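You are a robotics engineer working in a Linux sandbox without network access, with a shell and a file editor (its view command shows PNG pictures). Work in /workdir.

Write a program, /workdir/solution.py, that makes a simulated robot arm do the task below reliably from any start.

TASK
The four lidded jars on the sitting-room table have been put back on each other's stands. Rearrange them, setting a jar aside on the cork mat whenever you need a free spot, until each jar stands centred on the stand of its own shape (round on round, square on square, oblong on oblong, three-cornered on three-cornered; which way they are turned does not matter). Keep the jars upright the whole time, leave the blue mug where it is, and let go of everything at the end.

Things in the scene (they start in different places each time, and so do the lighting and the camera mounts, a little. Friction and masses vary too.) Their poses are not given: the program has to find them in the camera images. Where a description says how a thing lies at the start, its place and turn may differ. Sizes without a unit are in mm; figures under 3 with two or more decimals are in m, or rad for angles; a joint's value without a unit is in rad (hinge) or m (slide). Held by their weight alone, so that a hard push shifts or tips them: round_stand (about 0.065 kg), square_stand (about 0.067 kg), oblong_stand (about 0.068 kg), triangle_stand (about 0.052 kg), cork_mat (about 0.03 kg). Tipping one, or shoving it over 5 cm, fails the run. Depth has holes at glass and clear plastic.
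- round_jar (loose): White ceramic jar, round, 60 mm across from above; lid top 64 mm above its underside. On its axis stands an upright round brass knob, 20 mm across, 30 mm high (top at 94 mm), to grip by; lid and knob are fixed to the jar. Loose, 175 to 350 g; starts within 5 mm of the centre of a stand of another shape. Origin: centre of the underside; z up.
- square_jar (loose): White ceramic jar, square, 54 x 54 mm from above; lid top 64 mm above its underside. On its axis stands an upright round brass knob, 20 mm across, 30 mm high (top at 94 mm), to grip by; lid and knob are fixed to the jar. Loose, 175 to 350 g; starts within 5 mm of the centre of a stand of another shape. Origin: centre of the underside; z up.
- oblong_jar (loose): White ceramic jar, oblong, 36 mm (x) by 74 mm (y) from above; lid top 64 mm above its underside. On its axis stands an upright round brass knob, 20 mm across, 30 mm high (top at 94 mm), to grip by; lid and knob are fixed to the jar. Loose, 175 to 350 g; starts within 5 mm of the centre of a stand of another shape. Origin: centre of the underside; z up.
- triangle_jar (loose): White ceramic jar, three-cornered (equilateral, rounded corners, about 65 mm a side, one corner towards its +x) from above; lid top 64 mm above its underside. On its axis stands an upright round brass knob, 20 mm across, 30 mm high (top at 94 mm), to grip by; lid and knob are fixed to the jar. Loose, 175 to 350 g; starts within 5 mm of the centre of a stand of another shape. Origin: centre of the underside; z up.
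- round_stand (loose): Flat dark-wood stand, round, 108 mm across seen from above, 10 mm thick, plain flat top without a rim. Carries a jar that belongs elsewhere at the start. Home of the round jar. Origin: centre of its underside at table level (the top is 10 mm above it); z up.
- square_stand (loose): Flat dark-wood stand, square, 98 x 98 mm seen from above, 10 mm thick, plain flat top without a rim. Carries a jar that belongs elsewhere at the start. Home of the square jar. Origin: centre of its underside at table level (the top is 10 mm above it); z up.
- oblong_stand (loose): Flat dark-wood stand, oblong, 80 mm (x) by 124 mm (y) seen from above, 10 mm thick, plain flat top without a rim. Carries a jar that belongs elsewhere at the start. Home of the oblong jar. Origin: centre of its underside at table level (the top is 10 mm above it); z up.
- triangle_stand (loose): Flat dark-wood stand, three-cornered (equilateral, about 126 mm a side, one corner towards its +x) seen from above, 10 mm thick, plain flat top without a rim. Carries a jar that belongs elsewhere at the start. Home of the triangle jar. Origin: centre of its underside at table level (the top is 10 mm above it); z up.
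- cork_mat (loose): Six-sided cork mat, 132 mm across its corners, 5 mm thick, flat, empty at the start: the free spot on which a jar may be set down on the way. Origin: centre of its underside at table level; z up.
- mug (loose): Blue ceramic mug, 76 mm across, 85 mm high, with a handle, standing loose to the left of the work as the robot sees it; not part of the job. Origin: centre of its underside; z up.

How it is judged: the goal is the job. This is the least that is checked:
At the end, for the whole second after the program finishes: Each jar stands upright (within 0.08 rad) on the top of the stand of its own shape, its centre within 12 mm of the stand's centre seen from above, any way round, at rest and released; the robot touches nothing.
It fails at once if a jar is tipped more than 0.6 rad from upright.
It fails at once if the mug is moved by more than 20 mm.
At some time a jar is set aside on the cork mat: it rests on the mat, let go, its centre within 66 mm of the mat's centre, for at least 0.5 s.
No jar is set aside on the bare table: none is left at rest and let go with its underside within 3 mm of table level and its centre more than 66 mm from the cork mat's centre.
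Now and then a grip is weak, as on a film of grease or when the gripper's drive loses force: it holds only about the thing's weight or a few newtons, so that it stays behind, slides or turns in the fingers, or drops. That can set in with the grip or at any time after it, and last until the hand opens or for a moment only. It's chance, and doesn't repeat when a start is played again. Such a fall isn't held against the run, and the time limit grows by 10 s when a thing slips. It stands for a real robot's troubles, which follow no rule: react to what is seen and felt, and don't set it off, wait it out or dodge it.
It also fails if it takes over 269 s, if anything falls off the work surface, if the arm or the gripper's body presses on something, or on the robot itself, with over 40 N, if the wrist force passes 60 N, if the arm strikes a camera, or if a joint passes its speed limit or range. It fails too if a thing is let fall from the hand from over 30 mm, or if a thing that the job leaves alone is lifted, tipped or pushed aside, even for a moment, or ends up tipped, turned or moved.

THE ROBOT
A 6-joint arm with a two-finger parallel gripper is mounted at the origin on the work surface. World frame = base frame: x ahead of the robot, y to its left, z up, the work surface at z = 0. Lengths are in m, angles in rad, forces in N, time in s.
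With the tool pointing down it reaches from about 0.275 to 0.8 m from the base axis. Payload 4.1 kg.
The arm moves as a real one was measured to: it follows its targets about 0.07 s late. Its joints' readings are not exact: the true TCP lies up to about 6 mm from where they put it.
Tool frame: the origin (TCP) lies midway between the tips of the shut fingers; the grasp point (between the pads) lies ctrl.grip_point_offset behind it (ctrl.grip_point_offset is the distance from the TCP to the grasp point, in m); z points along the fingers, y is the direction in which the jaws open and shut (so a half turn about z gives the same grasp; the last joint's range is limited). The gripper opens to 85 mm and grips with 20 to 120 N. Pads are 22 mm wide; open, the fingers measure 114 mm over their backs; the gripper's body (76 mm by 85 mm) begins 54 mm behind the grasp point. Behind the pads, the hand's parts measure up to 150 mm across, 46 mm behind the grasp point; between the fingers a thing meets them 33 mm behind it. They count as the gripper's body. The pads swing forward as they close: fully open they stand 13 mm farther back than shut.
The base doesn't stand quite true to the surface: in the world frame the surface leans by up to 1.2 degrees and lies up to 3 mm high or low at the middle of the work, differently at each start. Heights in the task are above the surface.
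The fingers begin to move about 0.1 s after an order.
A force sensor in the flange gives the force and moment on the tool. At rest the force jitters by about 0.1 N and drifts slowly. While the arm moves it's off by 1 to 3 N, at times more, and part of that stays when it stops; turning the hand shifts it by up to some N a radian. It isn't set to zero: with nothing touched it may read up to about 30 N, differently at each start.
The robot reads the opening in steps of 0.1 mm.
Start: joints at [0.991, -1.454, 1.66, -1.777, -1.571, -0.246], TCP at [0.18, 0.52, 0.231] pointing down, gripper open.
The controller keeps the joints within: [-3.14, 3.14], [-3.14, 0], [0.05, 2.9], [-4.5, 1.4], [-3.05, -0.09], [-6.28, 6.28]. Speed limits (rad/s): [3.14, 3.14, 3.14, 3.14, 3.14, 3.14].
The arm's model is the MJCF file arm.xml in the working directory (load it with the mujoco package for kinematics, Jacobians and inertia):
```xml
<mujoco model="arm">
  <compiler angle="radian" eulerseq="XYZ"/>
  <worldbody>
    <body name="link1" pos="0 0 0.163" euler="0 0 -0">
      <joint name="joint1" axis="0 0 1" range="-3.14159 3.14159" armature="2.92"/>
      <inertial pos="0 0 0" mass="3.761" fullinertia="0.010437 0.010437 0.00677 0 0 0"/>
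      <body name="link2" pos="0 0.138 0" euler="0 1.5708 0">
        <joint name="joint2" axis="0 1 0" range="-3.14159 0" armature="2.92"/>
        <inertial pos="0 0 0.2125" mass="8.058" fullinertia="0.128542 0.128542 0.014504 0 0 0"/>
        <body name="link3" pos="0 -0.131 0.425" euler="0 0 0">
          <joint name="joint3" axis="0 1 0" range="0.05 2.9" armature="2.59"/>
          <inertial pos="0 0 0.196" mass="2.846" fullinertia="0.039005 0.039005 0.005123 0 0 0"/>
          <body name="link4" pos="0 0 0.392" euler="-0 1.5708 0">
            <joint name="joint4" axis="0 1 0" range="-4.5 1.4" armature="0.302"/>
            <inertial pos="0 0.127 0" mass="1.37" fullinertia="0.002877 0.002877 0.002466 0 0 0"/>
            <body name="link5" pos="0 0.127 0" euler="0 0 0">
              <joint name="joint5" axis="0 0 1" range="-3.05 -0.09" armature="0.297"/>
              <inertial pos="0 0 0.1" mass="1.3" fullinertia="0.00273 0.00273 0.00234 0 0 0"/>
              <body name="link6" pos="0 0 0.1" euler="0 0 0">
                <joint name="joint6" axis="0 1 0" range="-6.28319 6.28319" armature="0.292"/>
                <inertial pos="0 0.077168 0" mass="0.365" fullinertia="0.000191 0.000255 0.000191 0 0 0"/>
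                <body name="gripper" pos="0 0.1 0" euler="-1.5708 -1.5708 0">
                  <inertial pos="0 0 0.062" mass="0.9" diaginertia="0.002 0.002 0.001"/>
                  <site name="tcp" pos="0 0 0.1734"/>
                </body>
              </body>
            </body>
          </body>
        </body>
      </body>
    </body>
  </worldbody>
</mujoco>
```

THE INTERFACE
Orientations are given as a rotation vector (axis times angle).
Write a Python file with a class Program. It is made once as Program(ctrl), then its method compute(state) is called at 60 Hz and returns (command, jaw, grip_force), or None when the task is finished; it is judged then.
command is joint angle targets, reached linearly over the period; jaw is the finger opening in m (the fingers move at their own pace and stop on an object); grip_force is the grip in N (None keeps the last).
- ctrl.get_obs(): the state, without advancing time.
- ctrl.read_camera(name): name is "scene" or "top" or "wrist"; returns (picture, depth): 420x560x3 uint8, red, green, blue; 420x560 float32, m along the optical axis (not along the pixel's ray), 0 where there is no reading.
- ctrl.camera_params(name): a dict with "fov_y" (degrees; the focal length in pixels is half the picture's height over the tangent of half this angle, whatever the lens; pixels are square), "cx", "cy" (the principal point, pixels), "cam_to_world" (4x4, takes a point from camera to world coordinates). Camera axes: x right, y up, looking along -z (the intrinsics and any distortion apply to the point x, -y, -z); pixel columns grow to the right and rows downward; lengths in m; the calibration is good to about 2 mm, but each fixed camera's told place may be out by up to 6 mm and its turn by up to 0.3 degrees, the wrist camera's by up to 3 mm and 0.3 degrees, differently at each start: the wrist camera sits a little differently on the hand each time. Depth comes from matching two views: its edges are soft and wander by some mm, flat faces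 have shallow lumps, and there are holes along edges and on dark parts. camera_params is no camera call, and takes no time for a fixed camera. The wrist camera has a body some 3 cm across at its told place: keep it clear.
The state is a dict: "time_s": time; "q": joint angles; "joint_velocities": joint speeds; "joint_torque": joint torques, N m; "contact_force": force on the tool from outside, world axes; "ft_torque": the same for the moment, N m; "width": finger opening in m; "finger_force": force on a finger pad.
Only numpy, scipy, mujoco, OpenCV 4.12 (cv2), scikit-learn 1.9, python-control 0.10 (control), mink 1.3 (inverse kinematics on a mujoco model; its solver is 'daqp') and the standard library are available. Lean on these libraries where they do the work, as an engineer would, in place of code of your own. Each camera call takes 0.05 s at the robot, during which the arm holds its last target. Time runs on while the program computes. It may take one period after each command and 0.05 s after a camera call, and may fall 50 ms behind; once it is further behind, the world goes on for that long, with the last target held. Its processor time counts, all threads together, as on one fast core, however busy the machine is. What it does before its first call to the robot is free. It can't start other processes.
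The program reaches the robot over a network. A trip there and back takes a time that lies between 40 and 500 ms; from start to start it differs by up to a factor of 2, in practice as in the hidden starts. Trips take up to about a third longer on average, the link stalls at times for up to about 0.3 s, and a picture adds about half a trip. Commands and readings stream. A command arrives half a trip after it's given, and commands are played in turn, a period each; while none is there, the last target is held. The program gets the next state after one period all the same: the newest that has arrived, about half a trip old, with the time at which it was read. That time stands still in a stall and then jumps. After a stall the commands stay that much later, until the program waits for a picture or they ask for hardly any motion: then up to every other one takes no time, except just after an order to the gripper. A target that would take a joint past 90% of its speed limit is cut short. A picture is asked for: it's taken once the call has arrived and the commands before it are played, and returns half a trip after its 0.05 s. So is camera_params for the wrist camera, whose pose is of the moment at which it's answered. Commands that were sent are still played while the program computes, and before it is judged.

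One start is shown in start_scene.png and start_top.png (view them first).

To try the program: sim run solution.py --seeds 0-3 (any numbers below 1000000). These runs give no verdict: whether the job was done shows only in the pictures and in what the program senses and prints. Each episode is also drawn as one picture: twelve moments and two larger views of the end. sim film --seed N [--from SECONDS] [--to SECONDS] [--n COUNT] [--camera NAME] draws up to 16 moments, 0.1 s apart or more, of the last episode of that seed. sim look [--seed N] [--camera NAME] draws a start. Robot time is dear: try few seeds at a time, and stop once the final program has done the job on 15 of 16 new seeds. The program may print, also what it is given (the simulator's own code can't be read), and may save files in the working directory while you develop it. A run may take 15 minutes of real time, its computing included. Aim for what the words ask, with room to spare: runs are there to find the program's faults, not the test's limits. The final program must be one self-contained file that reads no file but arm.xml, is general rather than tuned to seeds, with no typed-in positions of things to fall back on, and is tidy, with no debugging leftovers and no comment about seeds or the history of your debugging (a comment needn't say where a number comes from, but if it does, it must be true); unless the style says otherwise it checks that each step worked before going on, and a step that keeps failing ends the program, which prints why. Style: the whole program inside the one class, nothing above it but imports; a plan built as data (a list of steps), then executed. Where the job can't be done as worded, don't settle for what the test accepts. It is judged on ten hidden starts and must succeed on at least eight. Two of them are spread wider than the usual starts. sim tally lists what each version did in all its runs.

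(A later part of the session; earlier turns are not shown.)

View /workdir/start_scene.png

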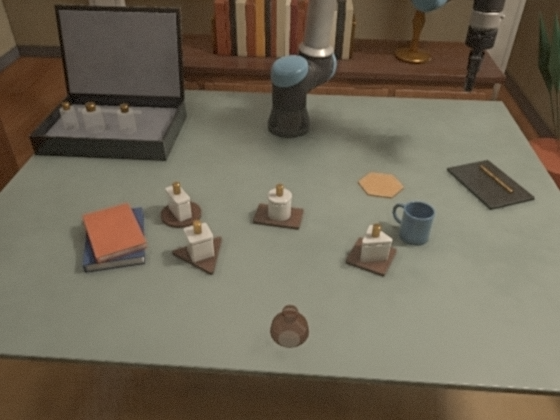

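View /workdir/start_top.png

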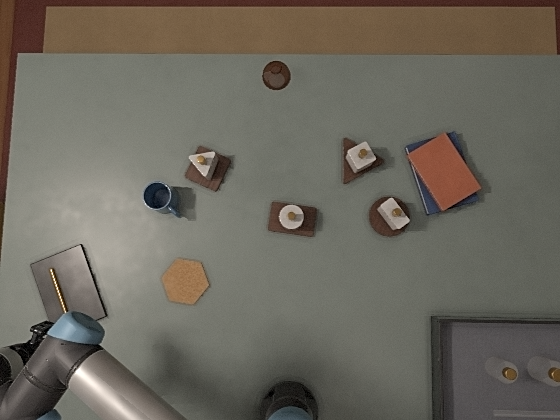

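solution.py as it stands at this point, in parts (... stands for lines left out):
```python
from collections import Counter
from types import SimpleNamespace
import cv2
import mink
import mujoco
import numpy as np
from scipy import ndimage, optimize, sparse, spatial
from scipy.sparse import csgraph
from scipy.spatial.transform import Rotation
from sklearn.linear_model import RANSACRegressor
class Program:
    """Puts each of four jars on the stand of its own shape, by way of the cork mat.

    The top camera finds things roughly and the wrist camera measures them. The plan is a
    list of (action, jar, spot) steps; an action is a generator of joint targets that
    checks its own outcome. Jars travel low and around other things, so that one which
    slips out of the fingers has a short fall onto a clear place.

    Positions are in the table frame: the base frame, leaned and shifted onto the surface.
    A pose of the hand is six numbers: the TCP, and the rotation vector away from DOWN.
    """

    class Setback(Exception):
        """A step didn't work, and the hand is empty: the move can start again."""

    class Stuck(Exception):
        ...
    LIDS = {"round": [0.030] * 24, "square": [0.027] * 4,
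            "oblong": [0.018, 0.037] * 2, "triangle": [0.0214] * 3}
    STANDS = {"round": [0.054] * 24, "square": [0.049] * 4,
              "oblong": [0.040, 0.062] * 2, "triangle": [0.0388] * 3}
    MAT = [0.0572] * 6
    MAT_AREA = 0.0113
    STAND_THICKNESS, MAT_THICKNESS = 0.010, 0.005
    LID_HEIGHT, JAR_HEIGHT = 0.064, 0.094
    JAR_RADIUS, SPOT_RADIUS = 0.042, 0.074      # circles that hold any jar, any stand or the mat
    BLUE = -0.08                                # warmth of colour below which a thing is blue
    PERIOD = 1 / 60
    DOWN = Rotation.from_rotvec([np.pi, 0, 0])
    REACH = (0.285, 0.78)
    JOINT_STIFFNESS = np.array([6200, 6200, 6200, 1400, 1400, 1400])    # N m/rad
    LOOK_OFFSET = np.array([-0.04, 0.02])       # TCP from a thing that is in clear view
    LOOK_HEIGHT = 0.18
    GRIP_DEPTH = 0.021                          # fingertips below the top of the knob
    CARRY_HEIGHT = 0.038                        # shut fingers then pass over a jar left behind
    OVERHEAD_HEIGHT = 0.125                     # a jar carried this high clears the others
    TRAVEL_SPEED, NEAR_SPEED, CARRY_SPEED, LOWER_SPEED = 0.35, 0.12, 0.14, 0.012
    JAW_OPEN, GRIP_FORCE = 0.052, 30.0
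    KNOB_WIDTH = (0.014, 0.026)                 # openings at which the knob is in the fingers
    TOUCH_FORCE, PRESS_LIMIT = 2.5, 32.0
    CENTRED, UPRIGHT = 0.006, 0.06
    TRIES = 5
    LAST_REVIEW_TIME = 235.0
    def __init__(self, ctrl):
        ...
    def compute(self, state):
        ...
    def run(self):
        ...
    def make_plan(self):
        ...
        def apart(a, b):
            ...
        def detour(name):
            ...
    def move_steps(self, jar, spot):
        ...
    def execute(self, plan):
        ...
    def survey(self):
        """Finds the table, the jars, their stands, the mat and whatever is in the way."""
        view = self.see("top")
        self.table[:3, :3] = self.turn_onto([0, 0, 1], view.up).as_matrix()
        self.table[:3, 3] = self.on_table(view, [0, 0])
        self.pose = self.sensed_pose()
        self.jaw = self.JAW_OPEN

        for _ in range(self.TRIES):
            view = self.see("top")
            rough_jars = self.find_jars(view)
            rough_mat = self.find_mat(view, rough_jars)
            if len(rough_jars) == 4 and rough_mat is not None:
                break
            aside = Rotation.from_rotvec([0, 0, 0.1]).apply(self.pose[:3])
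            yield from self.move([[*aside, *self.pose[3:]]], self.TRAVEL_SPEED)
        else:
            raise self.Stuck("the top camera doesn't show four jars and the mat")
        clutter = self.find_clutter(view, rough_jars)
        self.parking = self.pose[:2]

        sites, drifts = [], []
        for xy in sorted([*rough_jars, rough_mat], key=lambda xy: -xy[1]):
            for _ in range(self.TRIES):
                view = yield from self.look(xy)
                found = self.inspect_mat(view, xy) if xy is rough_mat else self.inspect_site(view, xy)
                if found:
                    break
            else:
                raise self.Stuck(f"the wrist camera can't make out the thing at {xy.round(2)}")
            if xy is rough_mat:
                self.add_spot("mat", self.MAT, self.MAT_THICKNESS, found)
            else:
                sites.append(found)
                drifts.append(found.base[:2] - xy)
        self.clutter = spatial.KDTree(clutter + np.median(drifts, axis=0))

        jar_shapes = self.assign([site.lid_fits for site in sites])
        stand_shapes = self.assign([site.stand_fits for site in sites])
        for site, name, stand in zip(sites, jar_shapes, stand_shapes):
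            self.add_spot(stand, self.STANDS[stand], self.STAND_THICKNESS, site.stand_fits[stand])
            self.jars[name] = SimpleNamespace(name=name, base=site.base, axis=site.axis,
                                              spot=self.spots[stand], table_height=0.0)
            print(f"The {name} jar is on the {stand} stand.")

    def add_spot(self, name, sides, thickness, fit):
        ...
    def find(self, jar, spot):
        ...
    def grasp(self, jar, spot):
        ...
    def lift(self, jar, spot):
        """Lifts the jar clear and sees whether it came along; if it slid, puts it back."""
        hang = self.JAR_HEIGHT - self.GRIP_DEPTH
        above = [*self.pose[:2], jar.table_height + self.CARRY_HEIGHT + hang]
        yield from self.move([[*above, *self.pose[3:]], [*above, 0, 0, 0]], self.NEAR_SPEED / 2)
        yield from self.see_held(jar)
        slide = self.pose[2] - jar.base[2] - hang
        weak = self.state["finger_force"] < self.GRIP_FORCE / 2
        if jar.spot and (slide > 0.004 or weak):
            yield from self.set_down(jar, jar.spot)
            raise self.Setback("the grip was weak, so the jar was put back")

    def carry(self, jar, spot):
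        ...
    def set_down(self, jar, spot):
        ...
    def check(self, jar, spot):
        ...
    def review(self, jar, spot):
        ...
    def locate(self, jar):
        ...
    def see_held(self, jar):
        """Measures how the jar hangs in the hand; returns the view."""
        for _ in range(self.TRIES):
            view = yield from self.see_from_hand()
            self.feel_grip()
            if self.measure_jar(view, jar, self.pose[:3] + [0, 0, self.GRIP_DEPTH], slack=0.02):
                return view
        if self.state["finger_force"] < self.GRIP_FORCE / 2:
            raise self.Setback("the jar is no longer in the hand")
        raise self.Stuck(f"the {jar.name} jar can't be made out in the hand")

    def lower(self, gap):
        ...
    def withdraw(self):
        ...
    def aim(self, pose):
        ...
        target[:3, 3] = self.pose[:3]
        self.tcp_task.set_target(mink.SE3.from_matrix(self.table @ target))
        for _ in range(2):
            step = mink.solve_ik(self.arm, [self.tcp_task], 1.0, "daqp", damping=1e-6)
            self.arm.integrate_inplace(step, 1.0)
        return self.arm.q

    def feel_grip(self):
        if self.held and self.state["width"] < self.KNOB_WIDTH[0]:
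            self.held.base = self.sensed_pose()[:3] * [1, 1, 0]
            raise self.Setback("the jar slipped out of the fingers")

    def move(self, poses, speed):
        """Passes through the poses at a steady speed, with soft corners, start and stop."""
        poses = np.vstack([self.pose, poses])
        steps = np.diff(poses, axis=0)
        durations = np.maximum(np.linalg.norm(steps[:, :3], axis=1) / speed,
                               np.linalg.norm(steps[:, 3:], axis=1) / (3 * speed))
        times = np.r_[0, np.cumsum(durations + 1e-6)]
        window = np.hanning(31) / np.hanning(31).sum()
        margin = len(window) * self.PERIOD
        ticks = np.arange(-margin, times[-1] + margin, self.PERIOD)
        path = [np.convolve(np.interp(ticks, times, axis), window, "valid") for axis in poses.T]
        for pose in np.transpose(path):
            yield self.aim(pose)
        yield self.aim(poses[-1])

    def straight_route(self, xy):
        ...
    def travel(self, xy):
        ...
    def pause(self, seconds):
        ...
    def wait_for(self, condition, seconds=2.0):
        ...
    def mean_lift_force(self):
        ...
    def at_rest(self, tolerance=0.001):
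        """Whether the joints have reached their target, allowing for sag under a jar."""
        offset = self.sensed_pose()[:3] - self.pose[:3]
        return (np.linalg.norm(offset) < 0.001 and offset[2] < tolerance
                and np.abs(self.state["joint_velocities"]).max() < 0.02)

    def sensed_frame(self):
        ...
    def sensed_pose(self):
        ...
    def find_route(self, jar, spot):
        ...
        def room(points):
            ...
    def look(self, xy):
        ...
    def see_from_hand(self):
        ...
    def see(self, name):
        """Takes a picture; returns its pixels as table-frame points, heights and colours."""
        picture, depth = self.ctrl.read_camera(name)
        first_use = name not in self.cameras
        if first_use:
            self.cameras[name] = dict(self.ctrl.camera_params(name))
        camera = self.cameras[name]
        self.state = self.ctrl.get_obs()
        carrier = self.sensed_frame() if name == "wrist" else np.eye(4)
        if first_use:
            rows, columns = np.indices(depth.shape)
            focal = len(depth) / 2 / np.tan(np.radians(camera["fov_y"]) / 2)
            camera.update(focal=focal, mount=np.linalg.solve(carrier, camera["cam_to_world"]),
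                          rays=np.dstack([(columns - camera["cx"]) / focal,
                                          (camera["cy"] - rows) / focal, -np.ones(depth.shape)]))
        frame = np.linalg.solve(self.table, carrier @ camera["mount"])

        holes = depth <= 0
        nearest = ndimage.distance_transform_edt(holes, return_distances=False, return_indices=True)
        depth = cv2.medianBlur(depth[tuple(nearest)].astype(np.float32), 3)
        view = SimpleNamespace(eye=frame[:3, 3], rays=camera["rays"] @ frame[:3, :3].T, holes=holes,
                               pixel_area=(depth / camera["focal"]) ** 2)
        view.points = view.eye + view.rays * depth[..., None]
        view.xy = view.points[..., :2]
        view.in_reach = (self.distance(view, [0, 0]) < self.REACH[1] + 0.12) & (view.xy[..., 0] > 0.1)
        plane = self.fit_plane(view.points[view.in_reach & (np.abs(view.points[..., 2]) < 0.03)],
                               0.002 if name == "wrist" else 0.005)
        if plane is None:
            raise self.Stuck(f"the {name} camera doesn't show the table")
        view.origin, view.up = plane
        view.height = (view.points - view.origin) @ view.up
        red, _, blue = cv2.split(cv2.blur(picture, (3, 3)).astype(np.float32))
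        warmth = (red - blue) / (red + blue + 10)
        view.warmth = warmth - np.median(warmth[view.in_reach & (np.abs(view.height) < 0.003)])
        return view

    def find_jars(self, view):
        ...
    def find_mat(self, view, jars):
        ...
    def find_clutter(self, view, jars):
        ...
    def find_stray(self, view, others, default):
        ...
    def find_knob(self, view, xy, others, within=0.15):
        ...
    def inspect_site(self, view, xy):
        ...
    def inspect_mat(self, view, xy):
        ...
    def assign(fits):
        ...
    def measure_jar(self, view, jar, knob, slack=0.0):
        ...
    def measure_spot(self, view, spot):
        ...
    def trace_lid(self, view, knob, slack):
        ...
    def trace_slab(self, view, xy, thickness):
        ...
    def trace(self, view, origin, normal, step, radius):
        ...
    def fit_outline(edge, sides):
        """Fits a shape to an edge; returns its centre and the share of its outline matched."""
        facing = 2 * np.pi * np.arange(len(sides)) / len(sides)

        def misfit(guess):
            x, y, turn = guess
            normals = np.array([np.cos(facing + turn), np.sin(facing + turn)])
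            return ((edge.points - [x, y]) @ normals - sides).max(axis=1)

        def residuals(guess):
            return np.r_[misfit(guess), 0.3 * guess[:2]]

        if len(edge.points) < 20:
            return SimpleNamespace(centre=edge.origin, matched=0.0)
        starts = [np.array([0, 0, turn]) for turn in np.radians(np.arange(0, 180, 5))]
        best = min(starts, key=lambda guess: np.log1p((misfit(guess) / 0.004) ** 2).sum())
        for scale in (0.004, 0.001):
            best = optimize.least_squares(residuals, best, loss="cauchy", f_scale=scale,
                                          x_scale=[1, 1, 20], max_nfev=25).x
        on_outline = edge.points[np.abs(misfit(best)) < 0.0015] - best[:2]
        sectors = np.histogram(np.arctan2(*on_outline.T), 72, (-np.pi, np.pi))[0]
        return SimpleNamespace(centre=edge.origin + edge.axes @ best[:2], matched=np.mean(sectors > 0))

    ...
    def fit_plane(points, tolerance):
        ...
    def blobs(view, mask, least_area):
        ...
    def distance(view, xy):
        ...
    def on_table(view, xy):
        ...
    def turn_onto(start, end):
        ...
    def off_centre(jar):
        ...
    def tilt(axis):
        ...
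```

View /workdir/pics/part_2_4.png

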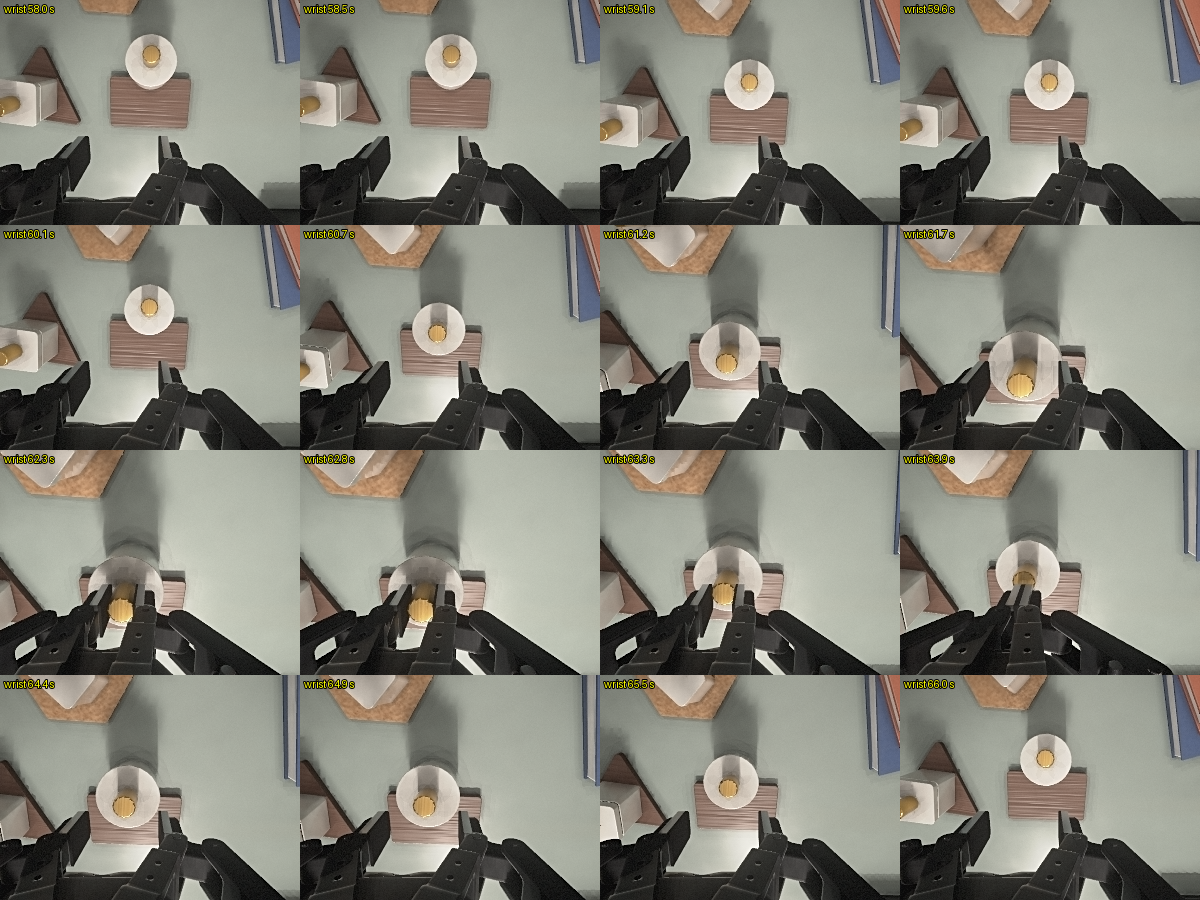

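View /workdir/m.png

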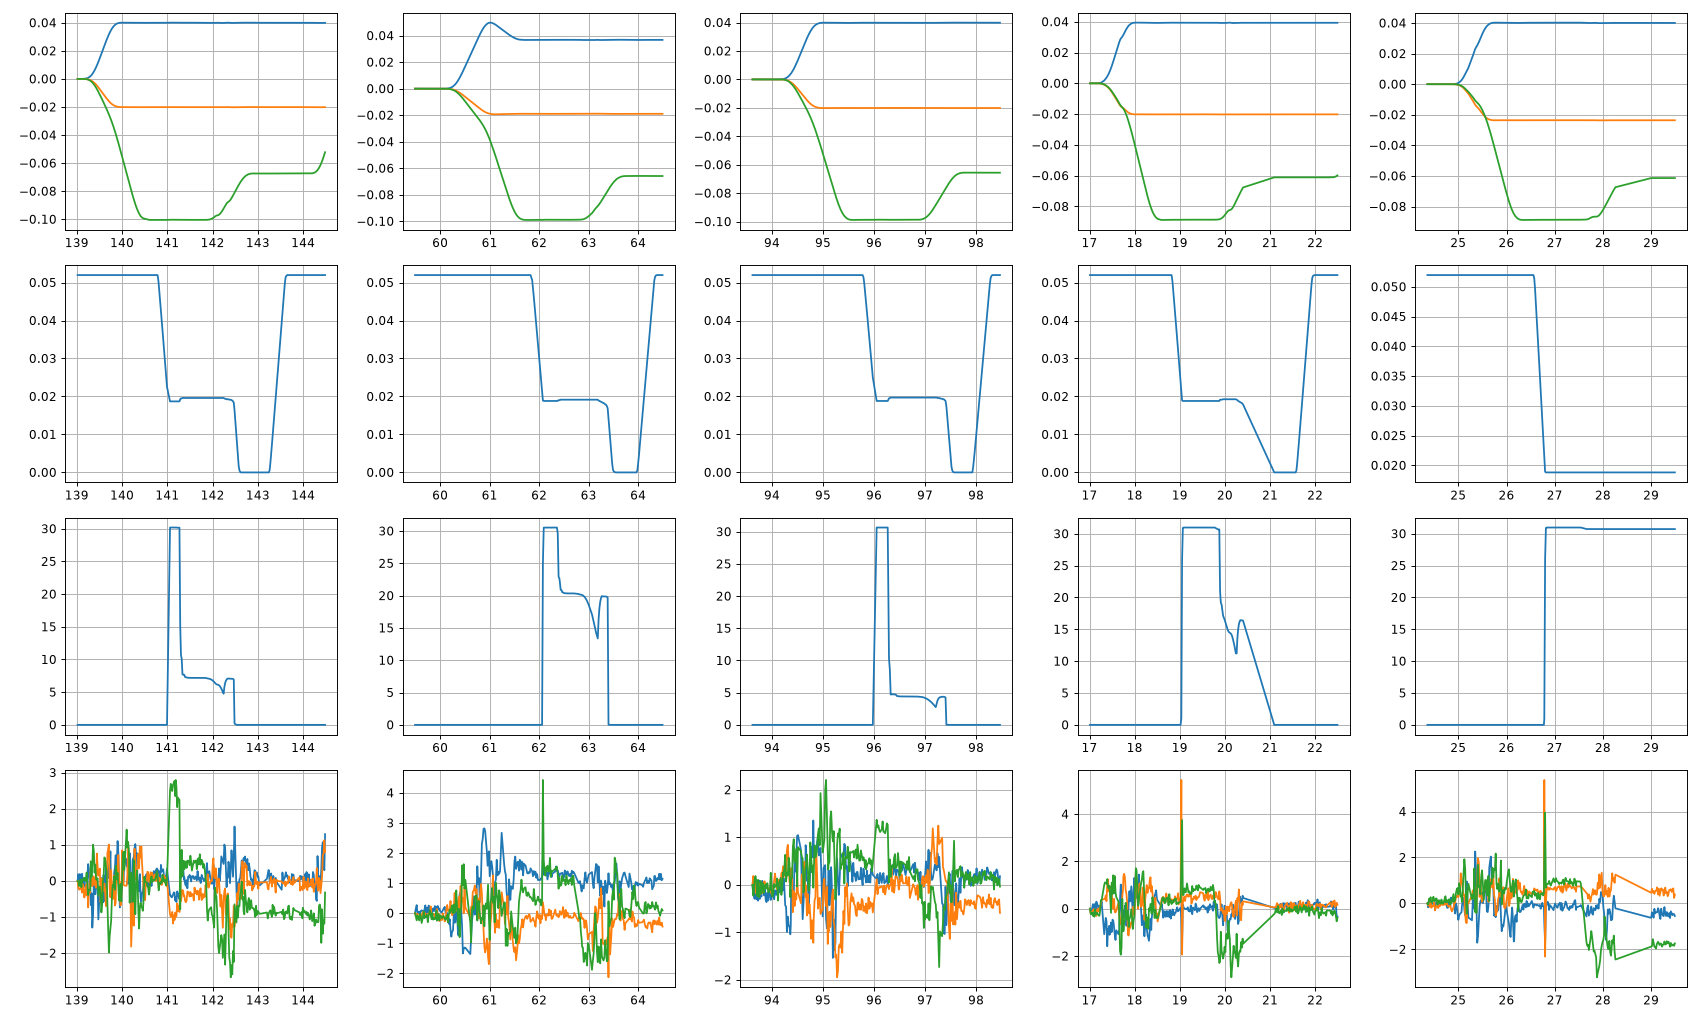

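```bash
cd /workdir; python - <<'E'
s=open('solution.py').read()
def rep(a,b):
    global s
    assert s.count(a)==1,a
    s=s.replace(a,b)
rep('''        weak = self.state["finger_force"] < self.GRIP_FORCE / 2
        if jar.spot and (slide > 0.004 or weak):''','''        if jar.spot and (slide > 0.004 or self.grip_is_weak()):''')
rep('''        if self.state["finger_force"] < self.GRIP_FORCE / 2:
''','''        if self.grip_is_weak():
''')
rep('''    def move(self, poses, speed):''','''    def grip_is_weak(self):
        return self.state["finger_force"] < 0.8 * self.GRIP_FORCE

    def move(self, poses, speed):''')
rep('''    def feel_grip(self):
''','''    def feel_grip(self):
        """Shut fingers mean that the jar has fallen, about below where the hand then was."""
''')
rep('''        """Whether the joints have reached their target, allowing for sag under a jar."""''',
'''        """Whether the hand is still, at its target and at most the tolerance above it."""''')
rep('''                found = self.inspect_mat(view, xy) if xy is rough_mat else self.inspect_site(view, xy)
                if found:
''','''                inspect = self.inspect_mat if xy is rough_mat else self.inspect_site
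                if found := inspect(view, xy):
''')
rep('''        return SimpleNamespace(centre=edge.origin + edge.axes @ best[:2], matched=np.mean(sectors > 0))
''','''        centre = edge.origin + edge.axes @ best[:2]
        return SimpleNamespace(centre=centre, matched=np.mean(sectors > 0))
''')
rep('''        """Takes a picture; returns its pixels as table-frame points, heights and colours."""''',
'''        """Takes a picture; gives each pixel a table-frame point, a height and a warmth.

        Height is above the table as this picture shows it. Warmth is the excess of red over
        blue, compared with the table's.
        """''')
rep("""    Positions are in the table frame""","""    A spot is a stand or the mat; a site is a stand with the jar that starts on it.
    Positions are in the table frame""")
open('solution.py','w').write(s)
E
sed -n 1,330p solution.py; awk 'length>100' solution.py
```

```bash
cd /workdir; time sim run solution.py --seeds 100-103
```

```text
from collections import Counter
from types import SimpleNamespace

import cv2
import mink
import mujoco
import numpy as np
from scipy import ndimage, optimize, sparse, spatial
from scipy.sparse import csgraph
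from scipy.spatial.transform import Rotation
from sklearn.linear_model import RANSACRegressor


class Program:
    """Puts each of four jars on the stand of its own shape, by way of the cork mat.

    The top camera finds things roughly and the wrist camera measures them. The plan is a
    list of (action, jar, spot) steps; an action is a generator of joint targets that
    checks its own outcome. Jars travel low and around other things, so that one which
    slips out of the fingers has a short fall onto a clear place.

    A spot is a stand or the mat; a site is a stand with the jar that starts on it.
    Positions are in the table frame: the base frame, leaned and shifted onto the surface.
    A pose of the hand is six numbers: the TCP, and the rotation vector away from DOWN.
    """

    class Setback(Exception):
        """A step didn't work, and the hand is empty: the move can start again."""

    class Stuck(Exception):
        """The job can't go on."""

    # Outlines, as distances from the centre to sides whose normals are evenly spaced.
    LIDS = {"round": [0.030] * 24, "square": [0.027] * 4,
            "oblong": [0.018, 0.037] * 2, "triangle": [0.0214] * 3}
    STANDS = {"round": [0.054] * 24, "square": [0.049] * 4,
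              "oblong": [0.040, 0.062] * 2, "triangle": [0.0388] * 3}
    MAT = [0.0572] * 6
    MAT_AREA = 0.0113
    STAND_THICKNESS, MAT_THICKNESS = 0.010, 0.005
    LID_HEIGHT, JAR_HEIGHT = 0.064, 0.094
    JAR_RADIUS, SPOT_RADIUS = 0.042, 0.074      # circles that hold any jar, any stand or the mat
    BLUE = -0.08                                # warmth of colour below which a thing is blue

    PERIOD = 1 / 60
    DOWN = Rotation.from_rotvec([np.pi, 0, 0])
    REACH = (0.285, 0.78)
    JOINT_STIFFNESS = np.array([6200, 6200, 6200, 1400, 1400, 1400])    # N m/rad
    LOOK_OFFSET = np.array([-0.04, 0.02])       # TCP from a thing that is in clear view
    LOOK_HEIGHT = 0.18
    GRIP_DEPTH = 0.021                          # fingertips below the top of the knob
    CARRY_HEIGHT = 0.038                        # shut fingers then pass over a jar left behind
    OVERHEAD_HEIGHT = 0.125                     # a jar carried this high clears the others
    TRAVEL_SPEED, NEAR_SPEED, CARRY_SPEED, LOWER_SPEED = 0.35, 0.12, 0.14, 0.012
    JAW_OPEN, GRIP_FORCE = 0.052, 30.0
    KNOB_WIDTH = (0.014, 0.026)                 # openings at which the knob is in the fingers
    TOUCH_FORCE, PRESS_LIMIT = 2.5, 32.0
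    CENTRED, UPRIGHT = 0.006, 0.06
    TRIES = 5
    LAST_REVIEW_TIME = 235.0

    def __init__(self, ctrl):
        cv2.setNumThreads(1)
        self.ctrl = ctrl
        self.arm = mink.Configuration(mujoco.MjModel.from_xml_path("arm.xml"))
        self.sensed_arm = mink.Configuration(self.arm.model)
        self.tcp_task = mink.FrameTask("tcp", "site", position_cost=1.0, orientation_cost=1.0)
        self.table = np.eye(4)      # table frame to base frame
        self.cameras = {}
        self.jars, self.spots = {}, {}
        self.clutter = None         # search tree of the points that a carried jar must avoid
        self.parking = None         # where the hand leaves the top camera's view clear
        self.state = self.pose = self.held = None
        self.jaw = 0.085
        self.routine = self.run()

    def compute(self, state):
        self.state = state
        try:
            return next(self.routine), self.jaw, self.GRIP_FORCE
        except StopIteration:
            print("Done: each jar stands on the stand of its own shape.")
        except self.Stuck as why:
            print(f"Stopped: {why}.")
        return None

    # ------------------------------------------------------------------ the plan

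    def run(self):
        self.arm.update(self.state["q"])
        yield from self.survey()
        yield from self.execute(self.make_plan())

    def make_plan(self):
        """Sends a jar home if its stand is free, else to the mat; ends with a review."""
        where = {name: jar.spot.name for name, jar in self.jars.items()}

        def apart(a, b):
            return np.linalg.norm(self.spots[a].top - self.spots[b].top)

        def detour(name):
            return apart(where[name], "mat") + apart("mat", name) - apart(where[name], name)

        plan = []
        while misplaced := [name for name in where if where[name] != name]:
            ready = [name for name in misplaced if name not in where.values()]
            name = ready[0] if ready else min(misplaced, key=detour)
            where[name] = name if ready else "mat"
            plan += self.move_steps(self.jars[name], self.spots[where[name]])
        review = sorted(self.jars, key=lambda name: self.spots[name].top[1])
        return plan + [(self.review, self.jars[name], self.spots[name]) for name in review]

    def move_steps(self, jar, spot):
        actions = (self.find, self.grasp, self.lift, self.carry, self.set_down, self.check)
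        return [(action, jar, spot) for action in actions]

    def execute(self, plan):
        """Runs the steps. A setback starts the move again; a true result ends it early."""
        setbacks = Counter()
        while plan:
            action, jar, spot = plan.pop(0)
            instead = None
            try:
                if (yield from action(jar, spot)):
                    instead = []
            except self.Setback as why:
                report = f"{action.__name__}, {jar.name} jar to {spot.name} spot: {why}"
                print(f"{self.state['time_s']:.0f} s: setback in {report}.")
                yield from self.withdraw()
                setbacks[jar.name, spot.name] += 1
                if setbacks[jar.name, spot.name] == self.TRIES:
                    raise self.Stuck(f"a move failed {self.TRIES} times, last in {report}")
                instead = self.move_steps(jar, spot)
            if instead is not None:
                while plan and plan[0][1] is jar and plan[0][2] is spot:
                    plan.pop(0)
                plan[:0] = instead

    # ------------------------------------------------------------------ the steps

    def survey(self):
        """Finds the table, the jars, their stands, the mat and whatever is in the way."""
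        view = self.see("top")
        self.table[:3, :3] = self.turn_onto([0, 0, 1], view.up).as_matrix()
        self.table[:3, 3] = self.on_table(view, [0, 0])
        self.pose = self.sensed_pose()
        self.jaw = self.JAW_OPEN

        for _ in range(self.TRIES):
            view = self.see("top")
            rough_jars = self.find_jars(view)
            rough_mat = self.find_mat(view, rough_jars)
            if len(rough_jars) == 4 and rough_mat is not None:
                break
            aside = Rotation.from_rotvec([0, 0, 0.1]).apply(self.pose[:3])
            yield from self.move([[*aside, *self.pose[3:]]], self.TRAVEL_SPEED)
        else:
            raise self.Stuck("the top camera doesn't show four jars and the mat")
        clutter = self.find_clutter(view, rough_jars)
        self.parking = self.pose[:2]

        sites, drifts = [], []
        for xy in sorted([*rough_jars, rough_mat], key=lambda xy: -xy[1]):
            for _ in range(self.TRIES):
                view = yield from self.look(xy)
                inspect = self.inspect_mat if xy is rough_mat else self.inspect_site
                if found := inspect(view, xy):
                    break
            else:
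                raise self.Stuck(f"the wrist camera can't make out the thing at {xy.round(2)}")
            if xy is rough_mat:
                self.add_spot("mat", self.MAT, self.MAT_THICKNESS, found)
            else:
                sites.append(found)
                drifts.append(found.base[:2] - xy)
        self.clutter = spatial.KDTree(clutter + np.median(drifts, axis=0))

        jar_shapes = self.assign([site.lid_fits for site in sites])
        stand_shapes = self.assign([site.stand_fits for site in sites])
        for site, name, stand in zip(sites, jar_shapes, stand_shapes):
            self.add_spot(stand, self.STANDS[stand], self.STAND_THICKNESS, site.stand_fits[stand])
            self.jars[name] = SimpleNamespace(name=name, base=site.base, axis=site.axis,
                                              spot=self.spots[stand], table_height=0.0)
            print(f"The {name} jar is on the {stand} stand.")

    def add_spot(self, name, sides, thickness, fit):
        self.spots[name] = SimpleNamespace(name=name, sides=sides, thickness=thickness,
                                           top=fit.centre)

    def find(self, jar, spot):
        """Measures the jar, wherever it was left; true if it already stands where it should."""
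        yield from self.locate(jar)
        if self.tilt(jar.axis) > 0.6:
            raise self.Stuck(f"the {jar.name} jar has tipped over")
        return jar.spot is spot and self.off_centre(jar) < self.CENTRED

    def grasp(self, jar, spot):
        """Comes down along the jar's axis and closes on the knob."""
        turn = self.turn_onto([0, 0, 1], jar.axis).as_rotvec()
        grip = jar.base + (self.JAR_HEIGHT - self.GRIP_DEPTH) * jar.axis
        yield from self.move([[*(grip + 0.07 * jar.axis), *turn], [*grip, *turn]], self.NEAR_SPEED)
        yield from self.pause(0.1)
        self.jaw = 0.0
        yield from self.wait_for(lambda: self.state["width"] < self.KNOB_WIDTH[1])
        yield from self.pause(0.2)
        if not self.KNOB_WIDTH[0] < self.state["width"] < self.KNOB_WIDTH[1]:
            raise self.Setback("the fingers didn't close on the knob")
        self.held = jar

    def lift(self, jar, spot):
        """Lifts the jar clear and sees whether it came along; if it slid, puts it back."""
        hang = self.JAR_HEIGHT - self.GRIP_DEPTH
        above = [*self.pose[:2], jar.table_height + self.CARRY_HEIGHT + hang]
        yield from self.move([[*above, *self.pose[3:]], [*above, 0, 0, 0]], self.NEAR_SPEED / 2)
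        yield from self.see_held(jar)
        slide = self.pose[2] - jar.base[2] - hang
        if jar.spot and (slide > 0.004 or self.grip_is_weak()):
            yield from self.set_down(jar, jar.spot)
            raise self.Setback("the grip was weak, so the jar was put back")

    def carry(self, jar, spot):
        """Takes the jar to above the spot: around things if there is a way, else over them."""
        hang = self.pose[2] - jar.base[2]
        arrival = spot.top[2] - spot.thickness + self.CARRY_HEIGHT + hang
        route = self.find_route(jar, spot)
        jar.spot = None
        if route is not None:
            heights = np.linspace(self.pose[2], arrival, len(route))
            legs = [[[*xy, height, 0, 0, 0] for xy, height in zip(route, heights)]]
        else:
            over = [[*xy, self.OVERHEAD_HEIGHT + hang, 0, 0, 0]
                    for xy in self.straight_route(spot.top[:2])]
            legs = [over[:1], over, [[*spot.top[:2], arrival, 0, 0, 0]]]
        for leg in legs:
            yield from self.move(leg, self.CARRY_SPEED)

    def set_down(self, jar, spot):
        """Lines the jar up with the spot, lowers it until it stands, and lets go."""
        for _ in range(self.TRIES):
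            view = yield from self.see_held(jar)
            self.measure_spot(view, spot)
            gap = jar.base[2] - spot.top[2]
            if gap < 0.0015:
                break
            righting = self.turn_onto(jar.axis, [0, 0, 1])
            tcp = [*spot.top[:2], jar.base[2]] + righting.apply(self.pose[:3] - jar.base)
            turn = (righting * Rotation.from_rotvec(self.pose[3:])).as_rotvec()
            yield from self.move([[*tcp, *turn]], self.NEAR_SPEED / 2)
            touched = yield from self.lower(gap)
            if touched and abs(tcp[2] - self.pose[2] - gap) < 0.003:
                break
        else:
            raise self.Stuck(f"the {jar.name} jar won't come to rest on the {spot.name} spot")
        jar.base, jar.spot = spot.top, spot
        yield from self.withdraw()

    def check(self, jar, spot):
        """Confirms that the jar stands upright in the middle of the spot."""
        yield from self.locate(jar)
        if jar.spot is not spot:
            raise self.Setback("the jar isn't standing on it")
        offset = self.off_centre(jar)
        if offset > self.CENTRED * (3 if spot.name == "mat" else 1):
            raise self.Setback(f"the jar is {1000 * offset:.0f} mm off centre")
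        print(f"{self.state['time_s']:.0f} s: the {jar.name} jar stands on the {spot.name} spot, "
              f"{1000 * offset:.1f} mm off centre.")

    def review(self, jar, spot):
        """Checks a jar once more, as later moves may have disturbed it, if time allows."""
        if self.state["time_s"] < self.LAST_REVIEW_TIME:
            yield from self.check(jar, spot)

    def locate(self, jar):
        """Measures a jar that is not in the hand, and the spot that it stands on, if any."""
        others = [other.base[:2] for other in self.jars.values() if other is not jar]
        xy = jar.base[:2]
        for _ in range(self.TRIES):
            view = yield from self.look(xy)
            knob = self.find_knob(view, xy, others)
            if knob is None:
                yield from self.travel(self.parking)
                xy = self.find_stray(self.see("top"), others, default=xy)
            elif np.linalg.norm(knob[:2] - xy) < 0.025 and self.measure_jar(view, jar, knob):
                break
            else:
                xy = knob[:2]
        else:
            raise self.Stuck(f"the {jar.name} jar can't be found standing anywhere")
        jar.spot, jar.table_height = None, self.on_table(view, jar.base[:2])[2]
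        for spot in self.spots.values():
            if np.linalg.norm(jar.base - spot.top) < self.SPOT_RADIUS + self.JAR_RADIUS:
                self.measure_spot(view, spot)
            offset = jar.base - spot.top
            if (np.linalg.norm(offset[:2]) < 0.03 and abs(offset[2]) < 0.003
                    and self.tilt(jar.axis) < self.UPRIGHT):
                jar.spot = spot

    def see_held(self, jar):
        """Measures how the jar hangs in the hand; returns the view."""
        for _ in range(self.TRIES):
            view = yield from self.see_from_hand()
            self.feel_grip()
            if self.measure_jar(view, jar, self.pose[:3] + [0, 0, self.GRIP_DEPTH], slack=0.02):
                return view
        if self.grip_is_weak():
            raise self.Setback("the jar is no longer in the hand")
        raise self.Stuck(f"the {jar.name} jar can't be made out in the hand")

    def lower(self, gap):
        """Lowers the jar by the gap, and a little more until it is felt to touch.

        Readings come late, so the target never runs further ahead of the sensed height than
        the arm can give way under PRESS_LIMIT: that bounds the force whatever is met.
        """
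        yield from self.wait_for(self.at_rest)
        hanging = yield from self.mean_lift_force()
        jacobian = self.arm.get_frame_jacobian("tcp", "site")[2]
        lead = self.PRESS_LIMIT * np.sum(jacobian ** 2 / self.JOINT_STIFFNESS)
        start = self.pose[2]
        for floor in start - gap - 0.0006 * np.arange(1, 6):
            while self.pose[2] > floor:
                if self.state["contact_force"][2] - hanging > 2 * self.TOUCH_FORCE:
                    break
                allowed = max(floor, self.sensed_pose()[2] - lead,
                              self.pose[2] - self.LOWER_SPEED * self.PERIOD)
                yield self.aim([*self.pose[:2], min(allowed, self.pose[2]), *self.pose[3:]])
            yield from self.wait_for(lambda: self.at_rest(0.0002) or
                                     self.state["contact_force"][2] - hanging > self.TOUCH_FORCE)
            if (yield from self.mean_lift_force()) - hanging > self.TOUCH_FORCE:
                relieved = self.sensed_pose()[2] - 0.0002
        view.in_reach = (self.distance(view, [0, 0]) < self.REACH[1] + 0.12) & (view.xy[..., 0] > 0.1)
        tall = view.in_reach & (view.height > 0.055) & (view.height < 0.14) & (view.warmth > self.BLUE)
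        high = view.in_reach & (view.height > 0.04) & ~ndimage.maximum_filter(view.height > 0.15, 11)
```

```text
seed 100: ran (128.56 s, 2.73 s of it while the program computed)
  peaks (forces smoothed over 0.04 s; joint_speed as a share of its limit): {'wrist_N': 6.68, 'joint_speed': 0.33}
  printed:
    The round jar is on the oblong stand.
    The square jar is on the triangle stand.
    The oblong jar is on the square stand.
    The triangle jar is on the round stand.
    35 s: the oblong jar stands on the mat spot, 1.4 mm off centre.
    54 s: the square jar stands on the square spot, 1.8 mm off centre.
    74 s: the triangle jar stands on the triangle spot, 1.4 mm off centre.
    97 s: the round jar stands on the round spot, 1.6 mm off centre.
    117 s: the oblong jar stands on the oblong spot, 1.1 mm off centre.
    120 s: the round jar stands on the round spot, 1.8 mm off centre.
    122 s: the square jar stands on the square spot, 1.8 mm off centre.
    125 s: the triangle jar stands on the triangle spot, 1.5 mm off centre.
    127 s: the oblong jar stands on the oblong spot, 1.2 mm off centre.
    Done: each jar stands on the stand of its own shape.
seed 101: ran (159.36 s, 3.27 s of it while the program computed)
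  peaks (forces smoothed over 0.04 s; joint_speed as a share of its limit): {'wrist_N': 5.11, 'joint_speed': 0.32}
  printed:
    The round jar is on the triangle stand.
    The oblong jar is on the square stand.
    The triangle jar is on the round stand.
    The square jar is on the oblong stand.
    38 s: the round jar stands on the mat spot, 1.7 mm off centre.
    61 s: the triangle jar stands on the triangle spot, 1.6 mm off centre.
    82 s: the round jar stands on the round spot, 1.8 mm off centre.
    103 s: the oblong jar stands on the mat spot, 1.5 mm off centre.
    126 s: the square jar stands on the square spot, 1.2 mm off centre.
    149 s: the oblong jar stands on the oblong spot, 1.0 mm off centre.
    151 s: the oblong jar stands on the oblong spot, 0.9 mm off centre.
    153 s: the round jar stands on the round spot, 1.8 mm off centre.
    155 s: the square jar stands on the square spot, 1.3 mm off centre.
    158 s: the triangle jar stands on the triangle spot, 1.6 mm off centre.
    Done: each jar stands on the stand of its own shape.
seed 102: ran (132.12 s, 3.45 s of it while the program computed)
  peaks (forces smoothed over 0.04 s; joint_speed as a share of its limit): {'wrist_N': 13.38, 'joint_speed': 0.3}
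  printed:
    The square jar is on the oblong stand.
    The round jar is on the triangle stand.
    The oblong jar is on the round stand.
    The triangle jar is on the square stand.
    37 s: the square jar stands on the mat spot, 1.2 mm off centre.
    56 s: the oblong jar stands on the oblong spot, 1.3 mm off centre.
    76 s: the round jar stands on the round spot, 1.8 mm off centre.
    97 s: the triangle jar stands on the triangle spot, 1.9 mm off centre.
    122 s: the square jar stands on the square spot, 1.3 mm off centre.
    124 s: the square jar stands on the square spot, 1.5 mm off centre.
    126 s: the round jar stands on the round spot, 1.9 mm off centre.
    128 s: the triangle jar stands on the triangle spot, 1.7 mm off centre.
    131 s: the oblong jar stands on the oblong spot, 1.2 mm off centre.
    Done: each jar stands on the stand of its own shape.
seed 103: ran (188.87 s, 3.52 s of it while the program computed)
  peaks (forces smoothed over 0.04 s; joint_speed as a share of its limit): {'wrist_N': 10.96, 'joint_speed': 0.29}
  printed:
    The triangle jar is on the square stand.
    The square jar is on the triangle stand.
    The oblong jar is on the round stand.
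    The round jar is on the oblong stand.
    37 s: the oblong jar stands on the mat spot, 1.4 mm off centre.
    62 s: the round jar stands on the round spot, 2.0 mm off centre.
    69 s: setback in lift, oblong jar to oblong spot: the jar slipped out of the fingers.
    92 s: the oblong jar stands on the oblong spot, 1.3 mm off centre.
    119 s: the triangle jar stands on the mat spot, 2.1 mm off centre.
    144 s: the square jar stands on the square spot, 1.1 mm off centre.
    151 s: setback in lift, triangle jar to triangle spot: the jar slipped out of the fingers.
    177 s: the triangle jar stands on the triangle spot, 1.5 mm off centre.
    180 s: the oblong jar stands on the oblong spot, 1.1 mm off centre.
    183 s: the round jar stands on the round spot, 1.9 mm off centre.
    185 s: the triangle jar stands on the triangle spot, 1.7 mm off centre.
    187 s: the square jar stands on the square spot, 1.3 mm off centre.
    Done: each jar stands on the stand of its own shape.
seed 100 drawn, picture: /workdir/pics/film_13_100.png
seed 101 drawn, picture: /workdir/pics/film_13_101.png
seed 102 drawn, picture: /workdir/pics/film_13_102.png
seed 103 drawn, picture: /workdir/pics/film_13_103.png
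4 run

real	5m18.324s
user	0m0.056s
sys	0m0.016s
```

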